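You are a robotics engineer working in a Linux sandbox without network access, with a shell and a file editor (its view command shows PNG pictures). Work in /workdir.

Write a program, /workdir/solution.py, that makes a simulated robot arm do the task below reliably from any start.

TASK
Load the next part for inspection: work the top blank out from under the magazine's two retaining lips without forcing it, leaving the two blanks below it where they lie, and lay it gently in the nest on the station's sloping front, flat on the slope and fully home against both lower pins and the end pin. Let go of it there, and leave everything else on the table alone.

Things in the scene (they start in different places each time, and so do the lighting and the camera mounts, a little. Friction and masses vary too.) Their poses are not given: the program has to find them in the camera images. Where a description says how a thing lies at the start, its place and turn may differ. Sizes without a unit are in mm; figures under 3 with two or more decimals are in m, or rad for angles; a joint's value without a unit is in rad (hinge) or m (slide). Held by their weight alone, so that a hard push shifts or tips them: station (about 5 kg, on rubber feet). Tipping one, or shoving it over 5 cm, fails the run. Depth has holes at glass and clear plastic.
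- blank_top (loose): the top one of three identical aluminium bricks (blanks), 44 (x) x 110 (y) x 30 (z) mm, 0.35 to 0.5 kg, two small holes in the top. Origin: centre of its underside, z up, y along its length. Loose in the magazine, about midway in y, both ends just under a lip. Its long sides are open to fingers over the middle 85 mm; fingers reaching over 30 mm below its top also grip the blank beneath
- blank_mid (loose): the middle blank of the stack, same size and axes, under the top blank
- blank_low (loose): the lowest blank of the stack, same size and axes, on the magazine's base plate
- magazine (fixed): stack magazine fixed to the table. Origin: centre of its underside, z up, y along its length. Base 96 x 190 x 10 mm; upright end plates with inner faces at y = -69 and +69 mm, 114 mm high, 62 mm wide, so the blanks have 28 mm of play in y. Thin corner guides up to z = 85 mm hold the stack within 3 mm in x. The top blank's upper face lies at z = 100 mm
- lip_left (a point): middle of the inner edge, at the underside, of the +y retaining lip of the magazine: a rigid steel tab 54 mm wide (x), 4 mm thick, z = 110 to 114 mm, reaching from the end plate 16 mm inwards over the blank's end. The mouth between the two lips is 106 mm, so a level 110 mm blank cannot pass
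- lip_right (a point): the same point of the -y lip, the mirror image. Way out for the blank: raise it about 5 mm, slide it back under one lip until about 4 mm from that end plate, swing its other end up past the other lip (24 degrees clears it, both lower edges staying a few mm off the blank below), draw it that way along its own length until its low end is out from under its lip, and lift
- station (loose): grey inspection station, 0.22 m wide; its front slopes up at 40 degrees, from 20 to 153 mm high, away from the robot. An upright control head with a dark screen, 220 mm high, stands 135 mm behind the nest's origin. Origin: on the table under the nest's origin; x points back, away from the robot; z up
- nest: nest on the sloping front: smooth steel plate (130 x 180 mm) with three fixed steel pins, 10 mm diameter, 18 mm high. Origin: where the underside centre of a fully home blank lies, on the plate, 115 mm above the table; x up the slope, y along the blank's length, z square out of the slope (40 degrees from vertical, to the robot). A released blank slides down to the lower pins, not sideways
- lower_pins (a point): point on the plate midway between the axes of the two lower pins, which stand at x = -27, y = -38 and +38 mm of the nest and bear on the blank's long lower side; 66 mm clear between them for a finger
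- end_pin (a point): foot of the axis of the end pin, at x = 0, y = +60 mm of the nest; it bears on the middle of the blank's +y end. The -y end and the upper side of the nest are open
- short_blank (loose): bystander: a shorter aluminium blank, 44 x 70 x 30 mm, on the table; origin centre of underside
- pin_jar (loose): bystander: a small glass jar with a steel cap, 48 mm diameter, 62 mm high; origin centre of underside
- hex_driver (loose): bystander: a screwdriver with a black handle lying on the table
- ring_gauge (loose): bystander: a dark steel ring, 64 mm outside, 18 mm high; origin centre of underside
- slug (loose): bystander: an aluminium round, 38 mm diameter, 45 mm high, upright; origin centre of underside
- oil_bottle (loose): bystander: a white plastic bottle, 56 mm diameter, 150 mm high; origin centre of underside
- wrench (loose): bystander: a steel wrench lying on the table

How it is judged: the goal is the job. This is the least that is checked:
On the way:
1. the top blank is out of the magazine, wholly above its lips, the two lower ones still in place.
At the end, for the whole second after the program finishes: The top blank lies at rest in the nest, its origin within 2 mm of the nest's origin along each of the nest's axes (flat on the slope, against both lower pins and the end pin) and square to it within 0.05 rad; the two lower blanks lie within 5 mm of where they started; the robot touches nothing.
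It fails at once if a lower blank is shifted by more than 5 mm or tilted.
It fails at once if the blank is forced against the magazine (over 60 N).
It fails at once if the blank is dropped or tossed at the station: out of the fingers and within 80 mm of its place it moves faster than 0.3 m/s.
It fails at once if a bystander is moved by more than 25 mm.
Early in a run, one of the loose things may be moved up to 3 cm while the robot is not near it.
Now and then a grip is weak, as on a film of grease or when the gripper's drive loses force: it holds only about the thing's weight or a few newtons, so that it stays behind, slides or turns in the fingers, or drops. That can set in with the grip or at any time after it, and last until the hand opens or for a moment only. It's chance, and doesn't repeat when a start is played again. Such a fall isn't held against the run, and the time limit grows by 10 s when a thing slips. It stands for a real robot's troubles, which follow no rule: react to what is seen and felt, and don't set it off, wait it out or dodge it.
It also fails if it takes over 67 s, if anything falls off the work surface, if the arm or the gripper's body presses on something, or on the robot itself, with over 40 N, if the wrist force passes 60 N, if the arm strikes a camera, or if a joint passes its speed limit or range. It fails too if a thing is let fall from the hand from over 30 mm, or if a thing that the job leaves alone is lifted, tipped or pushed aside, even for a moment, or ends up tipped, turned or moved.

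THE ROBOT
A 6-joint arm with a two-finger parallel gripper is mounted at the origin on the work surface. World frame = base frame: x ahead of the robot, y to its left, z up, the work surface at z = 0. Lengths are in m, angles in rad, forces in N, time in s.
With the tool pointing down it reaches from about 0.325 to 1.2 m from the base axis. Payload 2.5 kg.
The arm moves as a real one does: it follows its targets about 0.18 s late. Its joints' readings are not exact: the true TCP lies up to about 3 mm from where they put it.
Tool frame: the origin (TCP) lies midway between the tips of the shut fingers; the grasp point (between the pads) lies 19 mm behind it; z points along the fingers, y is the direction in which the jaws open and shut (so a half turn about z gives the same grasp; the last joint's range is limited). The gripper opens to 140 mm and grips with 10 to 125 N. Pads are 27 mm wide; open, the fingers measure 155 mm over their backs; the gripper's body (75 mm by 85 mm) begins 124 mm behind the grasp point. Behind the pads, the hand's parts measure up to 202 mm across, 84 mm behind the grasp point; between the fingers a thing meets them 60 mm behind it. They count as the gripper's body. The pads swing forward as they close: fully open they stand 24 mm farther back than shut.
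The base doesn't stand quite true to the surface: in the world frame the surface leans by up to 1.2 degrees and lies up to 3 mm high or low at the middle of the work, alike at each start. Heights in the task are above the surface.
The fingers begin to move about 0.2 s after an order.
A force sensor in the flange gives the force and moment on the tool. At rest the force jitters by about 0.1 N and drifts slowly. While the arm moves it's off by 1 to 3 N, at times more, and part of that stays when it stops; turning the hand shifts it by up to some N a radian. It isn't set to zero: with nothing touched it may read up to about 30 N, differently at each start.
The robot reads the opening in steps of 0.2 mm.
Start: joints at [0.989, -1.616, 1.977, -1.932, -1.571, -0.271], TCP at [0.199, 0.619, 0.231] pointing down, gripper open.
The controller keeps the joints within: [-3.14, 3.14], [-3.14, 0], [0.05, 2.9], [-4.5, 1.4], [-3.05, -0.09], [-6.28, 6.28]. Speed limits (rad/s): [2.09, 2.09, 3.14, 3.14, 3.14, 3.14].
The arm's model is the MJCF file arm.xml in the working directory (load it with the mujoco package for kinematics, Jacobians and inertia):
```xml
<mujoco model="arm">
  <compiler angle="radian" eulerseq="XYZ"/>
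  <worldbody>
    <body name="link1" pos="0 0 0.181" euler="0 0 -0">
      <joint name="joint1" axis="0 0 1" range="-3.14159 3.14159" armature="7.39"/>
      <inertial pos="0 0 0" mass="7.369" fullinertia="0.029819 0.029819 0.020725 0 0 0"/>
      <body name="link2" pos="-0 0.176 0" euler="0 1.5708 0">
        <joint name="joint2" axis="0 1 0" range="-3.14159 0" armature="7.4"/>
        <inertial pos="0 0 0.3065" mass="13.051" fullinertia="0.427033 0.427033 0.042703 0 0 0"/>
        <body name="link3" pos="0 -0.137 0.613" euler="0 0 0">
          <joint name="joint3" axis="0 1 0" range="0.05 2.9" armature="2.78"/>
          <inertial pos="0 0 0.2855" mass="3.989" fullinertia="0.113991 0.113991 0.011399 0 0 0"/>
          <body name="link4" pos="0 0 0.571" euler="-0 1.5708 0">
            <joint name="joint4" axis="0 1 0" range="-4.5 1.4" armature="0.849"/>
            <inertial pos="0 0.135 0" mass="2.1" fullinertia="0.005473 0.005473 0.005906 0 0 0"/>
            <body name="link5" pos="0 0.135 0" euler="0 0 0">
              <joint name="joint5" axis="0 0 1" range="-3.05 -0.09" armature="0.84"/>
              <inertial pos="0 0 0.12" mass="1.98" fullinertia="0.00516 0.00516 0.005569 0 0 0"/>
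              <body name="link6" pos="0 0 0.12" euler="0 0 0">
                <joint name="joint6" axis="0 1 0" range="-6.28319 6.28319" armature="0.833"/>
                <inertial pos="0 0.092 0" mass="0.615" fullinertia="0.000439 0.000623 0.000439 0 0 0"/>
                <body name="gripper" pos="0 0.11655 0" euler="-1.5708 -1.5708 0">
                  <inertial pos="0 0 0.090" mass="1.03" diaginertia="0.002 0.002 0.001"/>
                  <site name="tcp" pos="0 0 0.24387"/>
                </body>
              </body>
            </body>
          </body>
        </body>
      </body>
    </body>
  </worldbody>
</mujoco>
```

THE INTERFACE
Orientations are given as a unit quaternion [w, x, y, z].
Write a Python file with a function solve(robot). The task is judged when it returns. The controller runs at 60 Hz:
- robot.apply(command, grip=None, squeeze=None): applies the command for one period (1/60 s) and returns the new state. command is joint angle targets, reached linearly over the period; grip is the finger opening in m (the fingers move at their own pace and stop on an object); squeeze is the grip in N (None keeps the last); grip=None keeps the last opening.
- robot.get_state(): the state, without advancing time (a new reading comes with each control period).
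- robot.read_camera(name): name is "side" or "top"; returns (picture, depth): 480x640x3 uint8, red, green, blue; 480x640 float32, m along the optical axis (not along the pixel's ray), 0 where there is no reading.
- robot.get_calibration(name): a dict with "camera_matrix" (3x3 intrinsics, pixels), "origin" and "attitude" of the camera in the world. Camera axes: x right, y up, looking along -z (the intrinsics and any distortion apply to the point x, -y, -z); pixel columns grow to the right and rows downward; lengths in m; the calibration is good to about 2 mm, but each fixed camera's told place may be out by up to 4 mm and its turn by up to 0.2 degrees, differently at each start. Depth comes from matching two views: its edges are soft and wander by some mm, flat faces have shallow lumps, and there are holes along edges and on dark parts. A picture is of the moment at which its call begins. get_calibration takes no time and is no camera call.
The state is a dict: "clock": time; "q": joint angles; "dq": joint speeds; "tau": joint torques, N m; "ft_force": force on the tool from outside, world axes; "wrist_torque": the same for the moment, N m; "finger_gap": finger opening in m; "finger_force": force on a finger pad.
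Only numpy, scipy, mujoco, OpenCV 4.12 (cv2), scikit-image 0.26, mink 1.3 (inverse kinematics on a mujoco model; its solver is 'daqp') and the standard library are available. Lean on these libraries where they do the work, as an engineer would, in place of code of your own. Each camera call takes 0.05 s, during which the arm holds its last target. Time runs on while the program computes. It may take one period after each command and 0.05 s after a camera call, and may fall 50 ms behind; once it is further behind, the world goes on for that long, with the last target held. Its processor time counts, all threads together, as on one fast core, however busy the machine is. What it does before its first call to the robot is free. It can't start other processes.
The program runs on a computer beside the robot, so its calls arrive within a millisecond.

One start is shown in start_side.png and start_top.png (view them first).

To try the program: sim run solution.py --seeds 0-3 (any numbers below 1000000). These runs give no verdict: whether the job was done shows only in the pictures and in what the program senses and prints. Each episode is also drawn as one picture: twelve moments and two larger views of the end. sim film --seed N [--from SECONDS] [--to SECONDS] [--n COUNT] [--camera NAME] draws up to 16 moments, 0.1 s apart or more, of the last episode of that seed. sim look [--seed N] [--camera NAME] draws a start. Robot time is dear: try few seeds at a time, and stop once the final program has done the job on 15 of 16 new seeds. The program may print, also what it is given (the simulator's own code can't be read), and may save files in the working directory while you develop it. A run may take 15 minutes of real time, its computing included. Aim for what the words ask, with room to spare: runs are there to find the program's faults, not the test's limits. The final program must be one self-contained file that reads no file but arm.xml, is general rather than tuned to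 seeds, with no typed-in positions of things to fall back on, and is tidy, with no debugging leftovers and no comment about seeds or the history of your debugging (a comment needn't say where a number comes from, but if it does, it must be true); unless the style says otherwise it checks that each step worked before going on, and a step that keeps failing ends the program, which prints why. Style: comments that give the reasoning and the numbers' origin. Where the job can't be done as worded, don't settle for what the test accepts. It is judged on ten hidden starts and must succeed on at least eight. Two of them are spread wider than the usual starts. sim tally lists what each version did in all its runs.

View /workdir/start_side.png

View /workdir/start_top.png

```bash
cd /workdir; ls -la; sim --help; sim run --help; sim film --help; sim look --help; nproc; python -V
```

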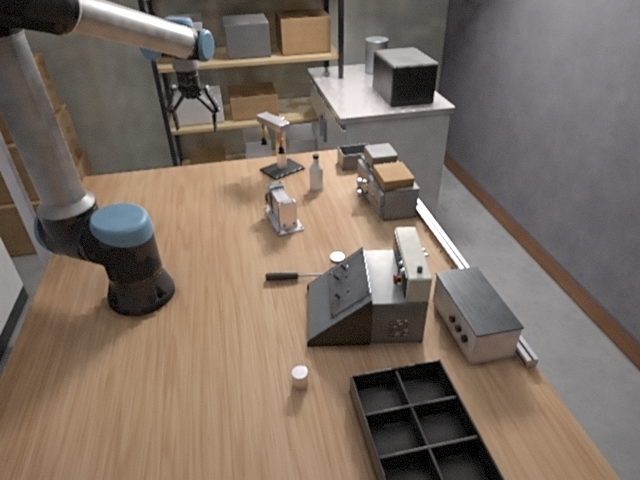

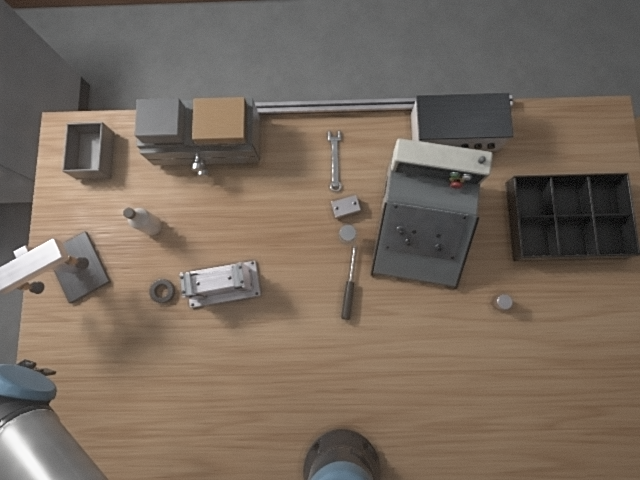

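```text
total 812
drwxr-xr-x  3 agent agent   4096 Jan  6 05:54 .
drwxr-xr-x 23 root  root    4096 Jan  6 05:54 ..
-rw-r--r--  1 agent agent   1916 Jan  1  1970 arm.xml
drwxr-xr-x  2 agent agent   4096 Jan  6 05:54 pics
-rw-r--r--  1 agent agent 424559 Jan  1  1970 start_side.png
-rw-r--r--  1 agent agent 385725 Jan  1  1970 start_top.png
usage: sim [-h] {run,look,film,tally} ...

positional arguments:
  {run,look,film,tally}

options:
  -h, --help            show this help message and exit
usage: sim run [-h] [--seeds SEEDS] [--film] program

positional arguments:
  program

options:
  -h, --help     show this help message and exit
  --seeds SEEDS
  --film
usage: sim film [-h] [--seed SEED] [--from START] [--to STOP] [--n N]
                [--camera CAMERA]

options:
  -h, --help       show this help message and exit
  --seed SEED
  --from START
  --to STOP
  --n N
  --camera CAMERA
usage: sim look [-h] [--seed SEED] [--camera CAMERA]

options:
  -h, --help       show this help message and exit
  --seed SEED
  --camera CAMERA
4
Python 3.13.15
```

```bash
cd /workdir; mkdir -p data; cat > grab.py <<'E'
import numpy as np, pickle, os, time
def solve(robot):
    d={}
    for c in ('top','side'):
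        d[c]=[robot.read_camera(c) for _ in range(4)]
        d[c+'_cal']=robot.get_calibration(c)
    d['state']=robot.get_state()
    print(d['state'],d['top_cal'],d['side_cal'])
    n=len(os.listdir('data'))
    pickle.dump(d,open(f'data/g{n}.pkl','wb'))
E
time sim run grab.py --seeds 0-5; ls data pics; sim tally
```

```text
seed 0: ran (1.7 s)
  peaks (forces smoothed over 0.04 s; joint_speed as a share of its limit): {'wrist_N': 0.02, 'joint_speed': 0.0}
  printed:
    {'clock': 0.4, 'q': array([ 0.98899411, -1.6162975 ,  1.97739479, -1.93189583, -1.57081246,
           -0.27099341]), 'dq': array([-1.11545467e-03,  3.84053267e-04,  7.74819949e-06,  3.97855107e-04,
            6.50347387e-05,  7.78627803e-05]), 'tau': array([ 1.94494451e-01, -4.15083207e+01, -4.44387580e+01, -4.21656063e+00,
           -2.06462468e-02, -4.17457074e-03]), 'ft_force': array([  4.91328825,   9.38821967, -15.29455668]), 'wrist_torque': array([ 0.23401339, -0.29320601, -0.09911434]), 'finger_force': 0.0, 'finger_gap': 0.13992} {'camera_matrix': array([[455.97329972,   0.        , 326.77611281],
           [  0.        , 455.97329972, 240.75175453],
           [  0.        ,   0.        ,   1.        ]]), 'origin': array([ 0.32673787, -0.02673775,  1.20771759]), 'attitude': array([-0.69382402, -0.08031224,  0.0671184 ,  0.71249792])} {'camera_matrix': array([[478.31545605,   0.        , 319.45654786],
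           [  0.        , 478.31545605, 238.90977511],
           [  0.        ,   0.        ,   1.        ]]), 'origin': array([ 0.31394718, -1.16777021,  0.88290195]), 'attitude': array([ 0.87687179,  0.46908077, -0.05226629, -0.09125419])}
seed 1: ran (1.7 s)
  peaks (forces smoothed over 0.04 s; joint_speed as a share of its limit): {'wrist_N': 0.02, 'joint_speed': 0.0}
  printed:
    {'clock': 0.4, 'q': array([ 0.98900725, -1.61629581,  1.9773954 , -1.93190073, -1.57079213,
           -0.27099483]), 'dq': array([ 1.96205182e-06, -5.55495623e-04, -1.45530786e-04, -2.90088976e-04,
           -2.45973184e-04,  4.78590430e-04]), 'tau': array([ 1.97325331e-01, -4.14616370e+01, -4.44034520e+01, -4.23060238e+00,
           -6.17083064e-02, -5.33717314e-03]), 'ft_force': array([ 1.66329469, -8.77167079, -4.06527229]), 'wrist_torque': array([-0.10598637,  0.02886226, -0.10423658]), 'finger_force': 0.0, 'finger_gap': 0.13992} {'camera_matrix': array([[455.97329972,   0.        , 326.77611281],
           [  0.        , 455.97329972, 240.75175453],
           [  0.        ,   0.        ,   1.        ]]), 'origin': array([ 0.31167555, -0.01735642,  1.23052946]), 'attitude': array([-0.68751802, -0.08451198,  0.06826834,  0.71799452])} {'camera_matrix': array([[478.31545605,   0.        , 319.45654786],
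           [  0.        , 478.31545605, 238.90977511],
           [  0.        ,   0.        ,   1.        ]]), 'origin': array([ 0.31343927, -1.15350817,  0.89735566]), 'attitude': array([ 0.87746975,  0.46550425, -0.04258361, -0.10742098])}
seed 2: ran (1.7 s)
  peaks (forces smoothed over 0.04 s; joint_speed as a share of its limit): {'wrist_N': 0.02, 'joint_speed': 0.0}
  printed:
    {'clock': 0.4, 'q': array([ 0.98901093, -1.61629439,  1.9774031 , -1.93188735, -1.57080716,
           -0.2709969 ]), 'dq': array([ 1.81449646e-04, -6.47660831e-05,  6.87479602e-04, -1.48627605e-04,
           -1.61444659e-03, -4.61415299e-05]), 'tau': array([ 1.73784035e-01, -4.15051031e+01, -4.43933268e+01, -4.23290813e+00,
           -9.02005480e-03,  3.50072820e-02]), 'ft_force': array([ -0.09837404,  -3.48290252, -13.09496646]), 'wrist_torque': array([ 0.11791528,  0.17883126, -0.05174585]), 'finger_force': 0.0, 'finger_gap': 0.13992} {'camera_matrix': array([[455.97329972,   0.        , 326.77611281],
           [  0.        , 455.97329972, 240.75175453],
           [  0.        ,   0.        ,   1.        ]]), 'origin': array([3.21347383e-01, 4.92914118e-04, 1.23396025e+00]), 'attitude': array([-0.66426889, -0.07644467,  0.07286241,  0.73999603])} {'camera_matrix': array([[478.31545605,   0.        , 319.45654786],
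           [  0.        , 478.31545605, 238.90977511],
           [  0.        ,   0.        ,   1.        ]]), 'origin': array([ 0.30913127, -1.15122021,  0.91880079]), 'attitude': array([ 0.88290546,  0.45601039, -0.05483273, -0.09760042])}
seed 3: ran (1.7 s)
  peaks (forces smoothed over 0.04 s; joint_speed as a share of its limit): {'wrist_N': 0.02, 'joint_speed': 0.0}
  printed:
    {'clock': 0.4, 'q': array([ 0.9890104 , -1.61630237,  1.97739215, -1.93189983, -1.57080675,
           -0.27101334]), 'dq': array([ 8.74304847e-05,  7.98344115e-06, -3.25082873e-04, -1.10091726e-04,
           -8.43591190e-04,  9.11417610e-04]), 'tau': array([ 2.18984912e-01, -4.14643380e+01, -4.44337323e+01, -4.24307378e+00,
           -1.62152034e-02, -1.36554065e-03]), 'ft_force': array([ 4.29167539, -0.21495534,  0.46871306]), 'wrist_torque': array([ 0.01079813, -0.06103044, -0.0411066 ]), 'finger_force': 0.0, 'finger_gap': 0.13992} {'camera_matrix': array([[455.97329972,   0.        , 326.77611281],
           [  0.        , 455.97329972, 240.75175453],
           [  0.        ,   0.        ,   1.        ]]), 'origin': array([ 0.33460827, -0.01645247,  1.23498491]), 'attitude': array([ 0.71131249,  0.07440909, -0.05433803, -0.69681074])} {'camera_matrix': array([[478.31545605,   0.        , 319.45654786],
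           [  0.        , 478.31545605, 238.90977511],
           [  0.        ,   0.        ,   1.        ]]), 'origin': array([ 0.29353834, -1.14583213,  0.88304837]), 'attitude': array([ 0.87753475,  0.46669311, -0.05439857, -0.09576588])}
seed 4: ran (1.7 s)
  peaks (forces smoothed over 0.04 s; joint_speed as a share of its limit): {'wrist_N': 0.02, 'joint_speed': 0.0}
  printed:
    {'clock': 0.4, 'q': array([ 0.98900908, -1.61629725,  1.9773935 , -1.9318958 , -1.57079089,
           -0.27100094]), 'dq': array([ 2.13430891e-04,  3.51385361e-04,  5.31752862e-04,  1.08632725e-04,
           -5.32794703e-04, -4.34913383e-05]), 'tau': array([ 1.73578885e-01, -4.14552801e+01, -4.44264475e+01, -4.20115784e+00,
           -8.60333608e-05, -1.43001889e-02]), 'ft_force': array([-10.82279976,  -1.03002711,  -3.15592656]), 'wrist_torque': array([ 0.00041336,  0.34158136, -0.12681085]), 'finger_force': 0.0, 'finger_gap': 0.13992} {'camera_matrix': array([[455.97329972,   0.        , 326.77611281],
           [  0.        , 455.97329972, 240.75175453],
           [  0.        ,   0.        ,   1.        ]]), 'origin': array([ 0.31231604, -0.03024841,  1.23454662]), 'attitude': array([ 0.73302978,  0.08603519, -0.06861759, -0.67123537])} {'camera_matrix': array([[478.31545605,   0.        , 319.45654786],
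           [  0.        , 478.31545605, 238.90977511],
           [  0.        ,   0.        ,   1.        ]]), 'origin': array([ 0.32914618, -1.18023604,  0.91135292]), 'attitude': array([ 0.88081322,  0.46506986, -0.04124712, -0.07859239])}
seed 5: ran (1.7 s)
  peaks (forces smoothed over 0.04 s; joint_speed as a share of its limit): {'wrist_N': 0.02, 'joint_speed': 0.0}
  printed:
    {'clock': 0.4, 'q': array([ 0.98900148, -1.61629031,  1.97740833, -1.93189807, -1.5707902 ,
           -0.27100551]), 'dq': array([ 0.00053442,  0.00076152,  0.00013702,  0.00035758, -0.00118149,
            0.00013726]), 'tau': array([ 2.13384944e-01, -4.14910174e+01, -4.44507546e+01, -4.20936142e+00,
            8.00564935e-05,  1.15175791e-02]), 'ft_force': array([  2.23939934, -10.77154244,  -2.16033209]), 'wrist_torque': array([-0.63865503, -0.21734151,  0.42624724]), 'finger_force': 0.0, 'finger_gap': 0.13992} {'camera_matrix': array([[455.97329972,   0.        , 326.77611281],
           [  0.        , 455.97329972, 240.75175453],
           [  0.        ,   0.        ,   1.        ]]), 'origin': array([ 0.32060156, -0.00469695,  1.2221308 ]), 'attitude': array([-0.66375496, -0.07605022,  0.06821864,  0.7409399 ])} {'camera_matrix': array([[478.31545605,   0.        , 319.45654786],
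           [  0.        , 478.31545605, 238.90977511],
           [  0.        ,   0.        ,   1.        ]]), 'origin': array([ 0.29755908, -1.15670554,  0.90160954]), 'attitude': array([ 0.87446498,  0.47040694, -0.04500202, -0.10955878])}
6 run
data:
g0.pkl
g1.pkl
g2.pkl
g3.pkl
g4.pkl
g5.pkl

pics:
version 1, grab.py: 6 runs, on seeds 0-5; peak wrist force 0 N, highest fall 0 mm, largest shift of a thing to be left alone 0 mm
The program as it stands hasn't run.

real	0m47.134s
user	0m0.086s
sys	0m0.027s
```

```bash
cd /workdir; cat > v.py <<'E'
import numpy as np,pickle,cv2
from scipy.spatial.transform import Rotation as Ro
def load(n): return pickle.load(open(f'data/g{n}.pkl','rb'))
def cloud(dep,cal):
    K=cal['camera_matrix'];R=Ro.from_quat(cal['attitude'],scalar_first=True).as_matrix()
    v,u=np.mgrid[:480,:640]
    p=np.stack([(u-K[0,2])/K[0,0]*dep,-(v-K[1,2])/K[1,1]*dep,-dep],-1)
    return p@R.T+cal['origin']
if __name__=='__main__':
    ims=[];hs=[];ss=[]
    for n in range(6):
        d=load(n);im,dep=d['top'][0]
        P=cloud(dep,d['top_cal'])
        h=cv2.applyColorMap(np.clip((P[...,2]+.02)/.25*255,0,255).astype('u1'),cv2.COLORMAP_TURBO);h[dep==0]=0
        ims.append(im[...,::-1]);hs.append(h);ss.append(d['side'][0][0][...,::-1])
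    for nm,l in(('a',ims),('b',hs),('c',ss)):
        cv2.imwrite(f'pics/{nm}.png',np.vstack([np.hstack(l[:3]),np.hstack(l[3:])]))
E
python v.py; python -c "import matplotlib"
```

View /workdir/pics/a.png

View /workdir/pics/b.png

View /workdir/pics/c.png

```text
Traceback (most recent call last):
  File "<string>", line 1, in <module>
    import matplotlib
ModuleNotFoundError: No module named 'matplotlib'
```

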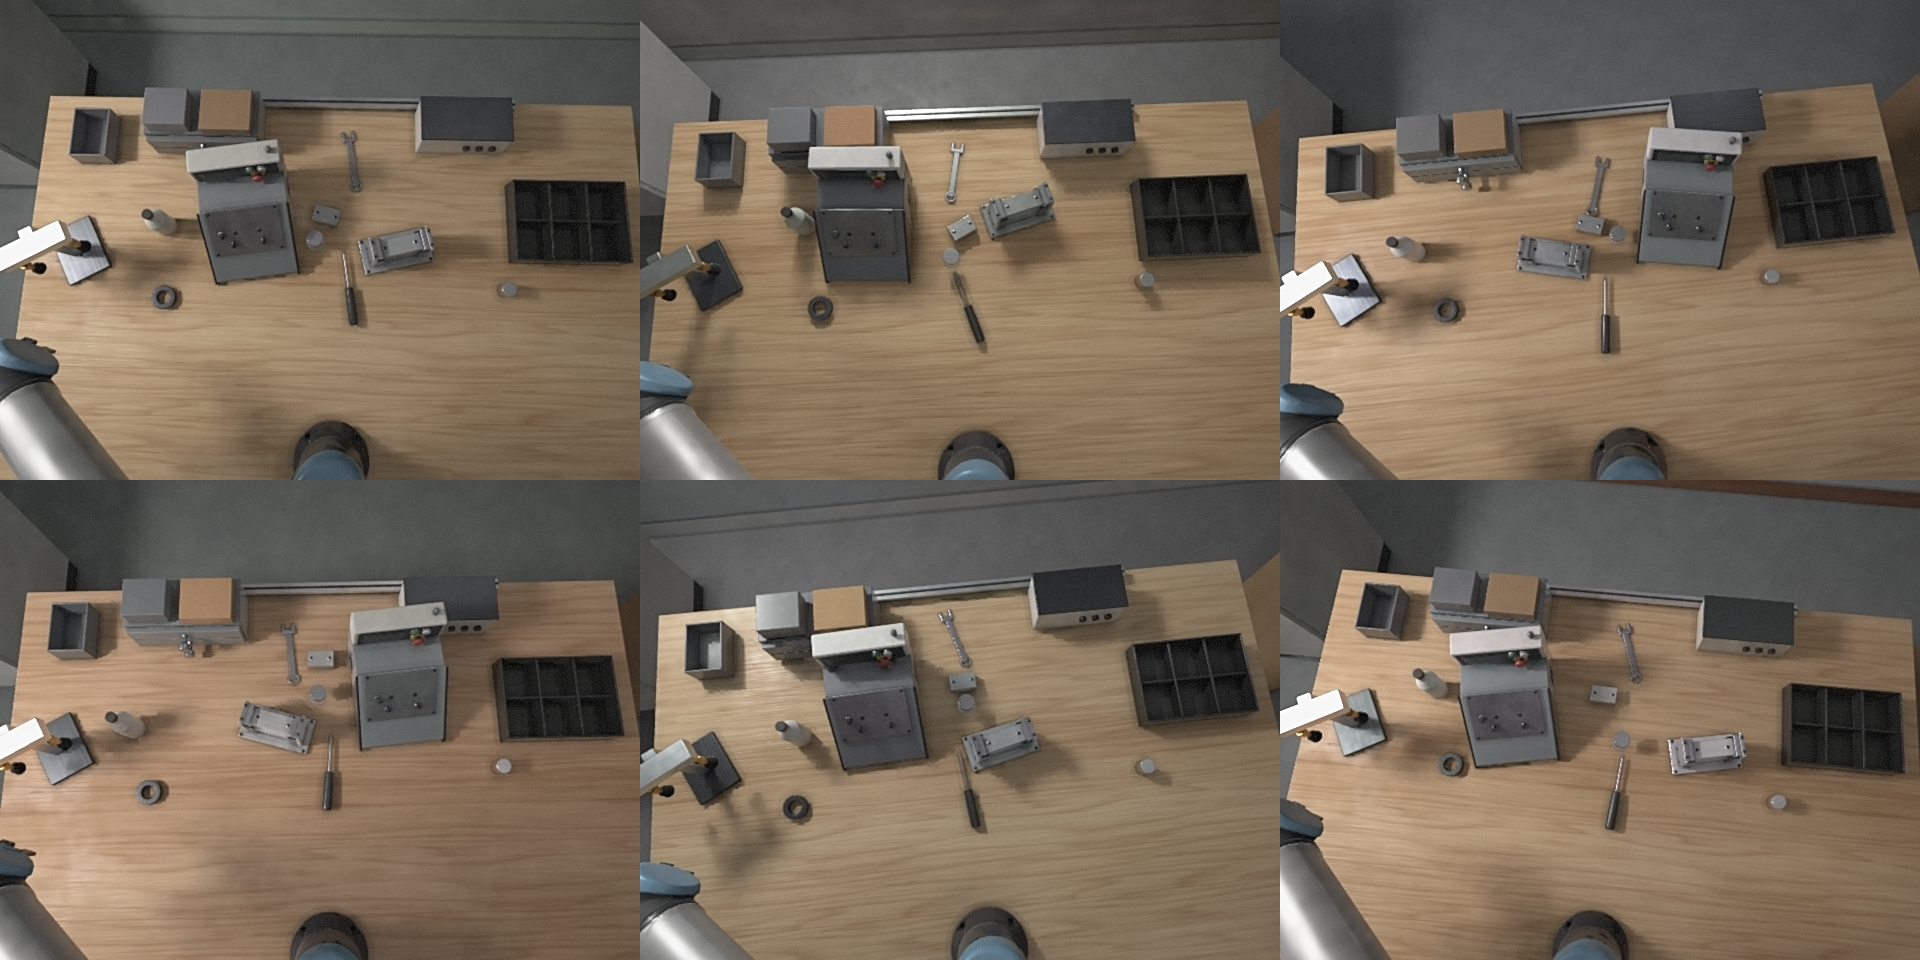

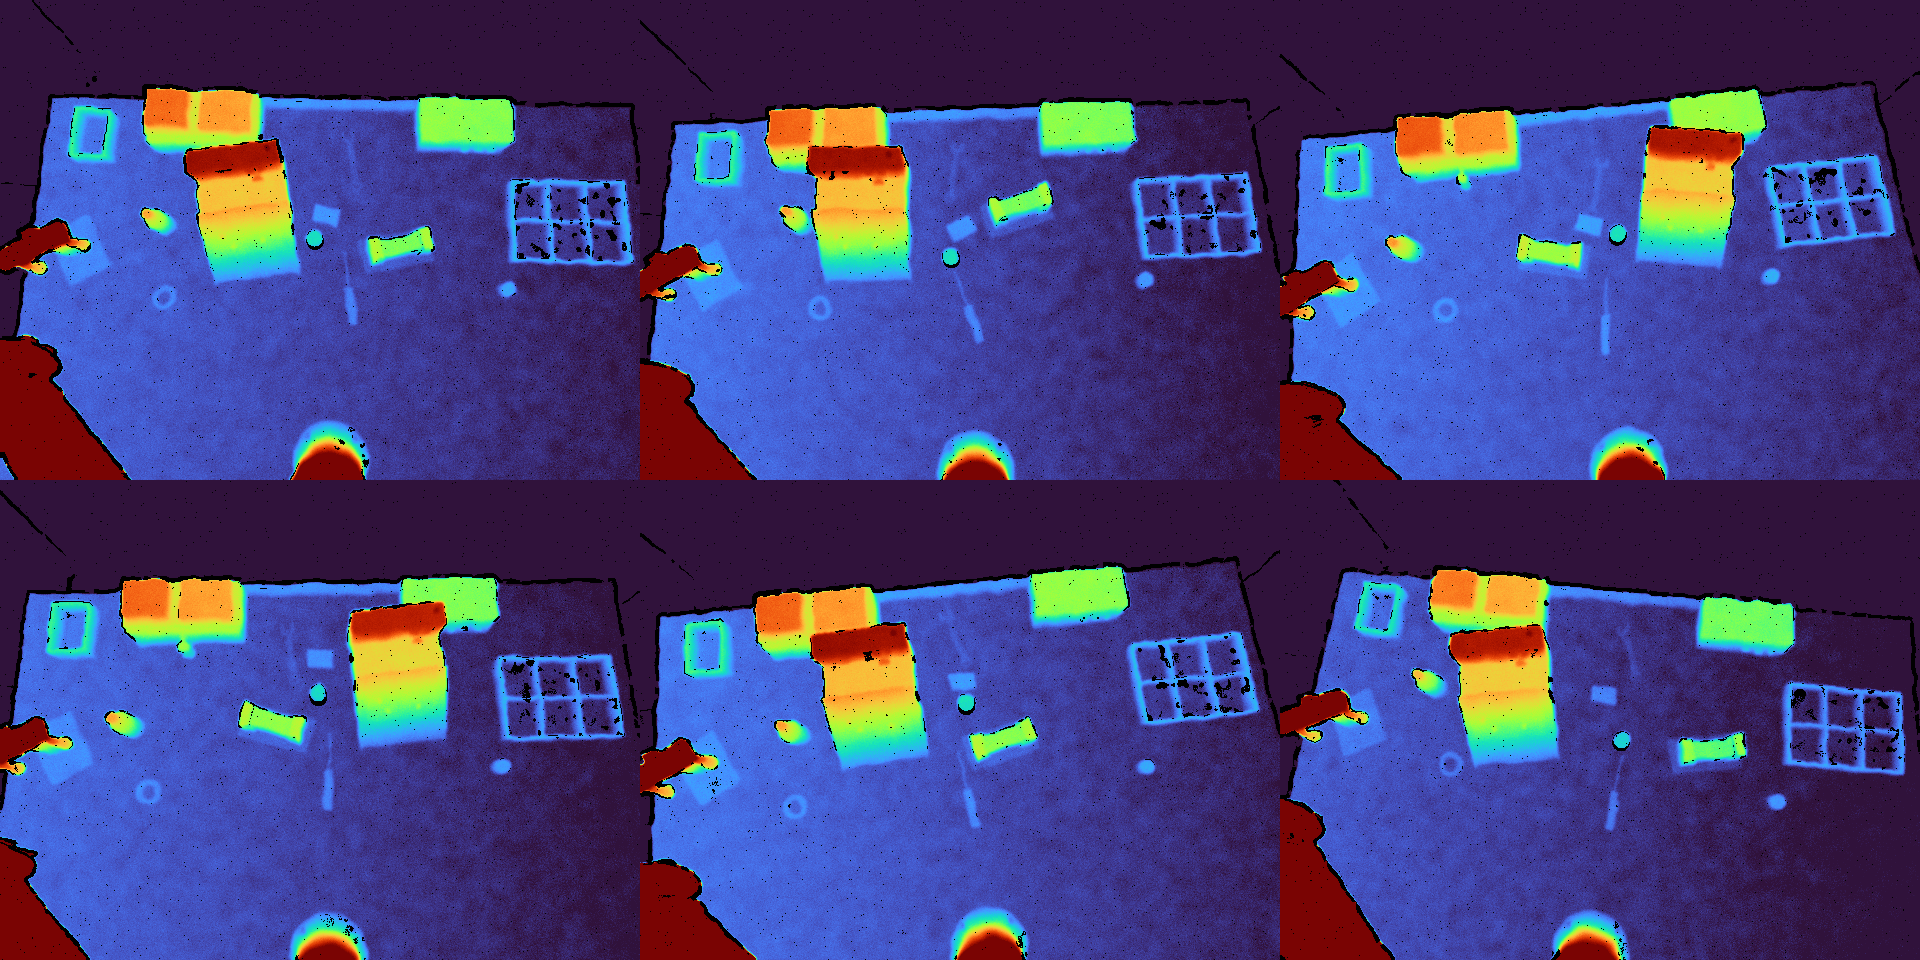

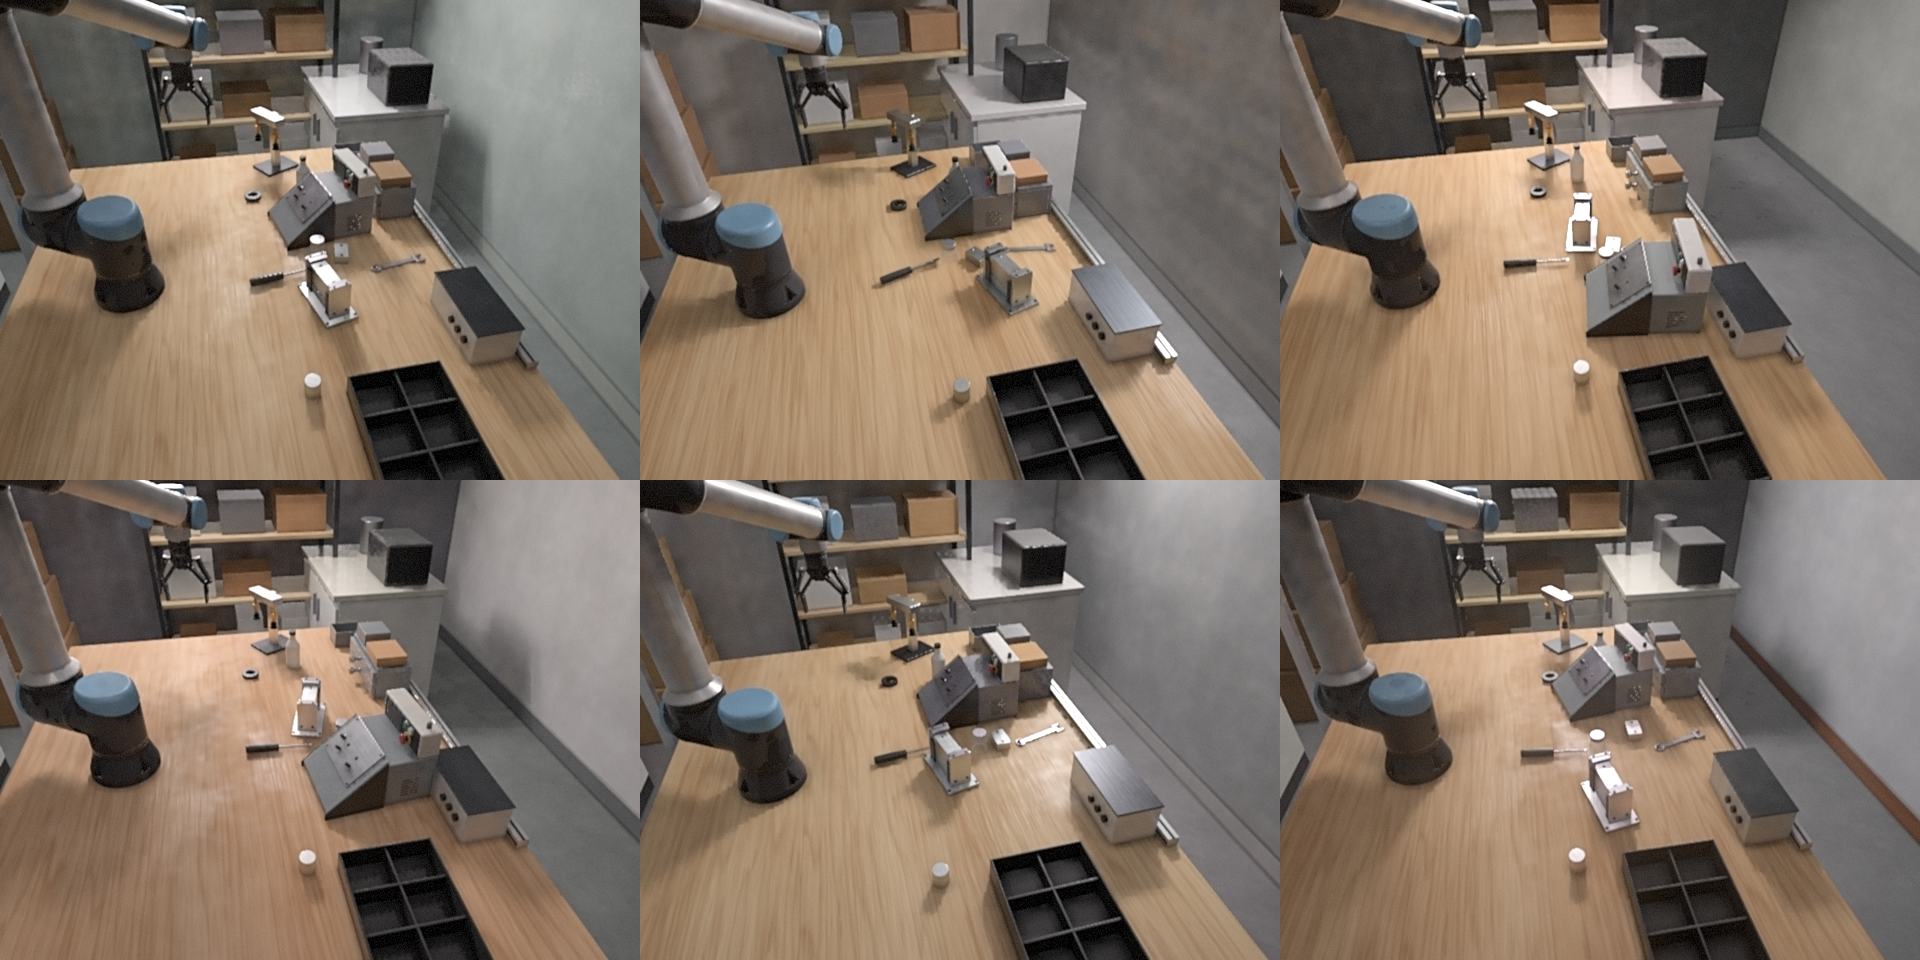

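```bash
cd /workdir; cat > v2.py <<'E'
from v import *
def plane(P,dep):
    p=P[(dep>0)&(abs(P[...,2])<.03)&(P[...,0]>.2)&(P[...,0]<.95)&(abs(P[...,1])<.6)]
    k=np.ones(len(p),bool)
    for t in(.01,.005,.004,.004):
        A=np.c_[p[:,:2],np.ones(len(p))];c=np.linalg.lstsq(A[k],p[k,2],rcond=None)[0];r=p[:,2]-A@c;k=abs(r)<t
    return c,r[k].std()
if __name__=='__main__':
  mags=[(397,248),(380,208),(273,255),(275,245),(362,264),(428,270)]
  sts=[(245,225),(222,228),(410,215),(400,215),(235,237),(228,232)]
  rows=[[],[],[],[]]
  for n in range(6):
    d=load(n)
    for c in('top','side'):
        deps=np.array([x[1] for x in d[c]]);dep=np.where((deps>0).all(0),deps.mean(0),0)
        P=cloud(dep,d[c+'_cal']);print(n,c,plane(P,dep),'temporal',np.median(deps.std(0,ddof=1)[(dep>0)&(dep<1.5)]))
    deps=np.array([x[1] for x in d['top']]);dep=np.where((deps>0).all(0),deps.mean(0),0);P=cloud(dep,d['top_cal']);c,_=plane(P,dep)
    H=P[...,2]-P[...,:2]@c[:2]-c[2]
    im=np.mean([x[0] for x in d['top']],0).astype('u1')[...,::-1]
    for j,(u,v) in enumerate((mags[n],sts[n])):
        s=np.s_[v-55:v+55,u-55:u+55]
        rows[2*j].append(cv2.resize(im[s],None,fx=4,fy=4,interpolation=cv2.INTER_CUBIC))
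        h=cv2.applyColorMap(np.clip((H[s]-(.06,.0)[j])/(.06,.18)[j]*255,0,255).astype('u1'),cv2.COLORMAP_TURBO);h[dep[s]==0]=0
        rows[2*j+1].append(cv2.resize(h,None,fx=4,fy=4,interpolation=0))
  cv2.imwrite('pics/a.png',np.vstack([np.hstack(r[:4]) for r in rows]))
E
python v2.py
```

View /workdir/pics/a.png

```text
0 top (array([ 0.00149341,  0.01677929, -0.0035441 ]), np.float64(0.0016161624980928673)) temporal 0.002253525
0 side (array([ 0.00198237,  0.01667207, -0.0062036 ]), np.float64(0.0017010021639119856)) temporal 0.0022288724
1 top (array([ 0.00068557,  0.0230385 , -0.00305773]), np.float64(0.0016136533790516736)) temporal 0.0022537056
1 side (array([ 0.0007978 ,  0.01913356, -0.000297  ]), np.float64(0.0016736932545783566)) temporal 0.0022621225
2 top (array([ 0.00446545,  0.018861  , -0.0005836 ]), np.float64(0.0016024367805953644)) temporal 0.0022594198
2 side (array([ 0.00624885,  0.02106083, -0.00703632]), np.float64(0.0017062274063626194)) temporal 0.0022713463
3 top (array([ 0.00175283,  0.02041818, -0.00501197]), np.float64(0.0015836677286330978)) temporal 0.002212119
3 side (array([-0.00116586,  0.02145384, -0.00191679]), np.float64(0.0017069497094399392)) temporal 0.0022358585
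4 top (array([ 0.00174437,  0.01967678, -0.00098469]), np.float64(0.0016179818503443836)) temporal 0.0022211063
4 side (array([ 0.0032486 ,  0.0216315 , -0.00125294]), np.float64(0.0017333582712922896)) temporal 0.0022758783
5 top (array([ 0.00026542,  0.01876622, -0.0090072 ]), np.float64(0.0016459110789217627)) temporal 0.0022714464
5 side (array([5.38258016e-04, 2.12587965e-02, 9.36237979e-05]), np.float64(0.0016898945027585)) temporal 0.0022837536
```

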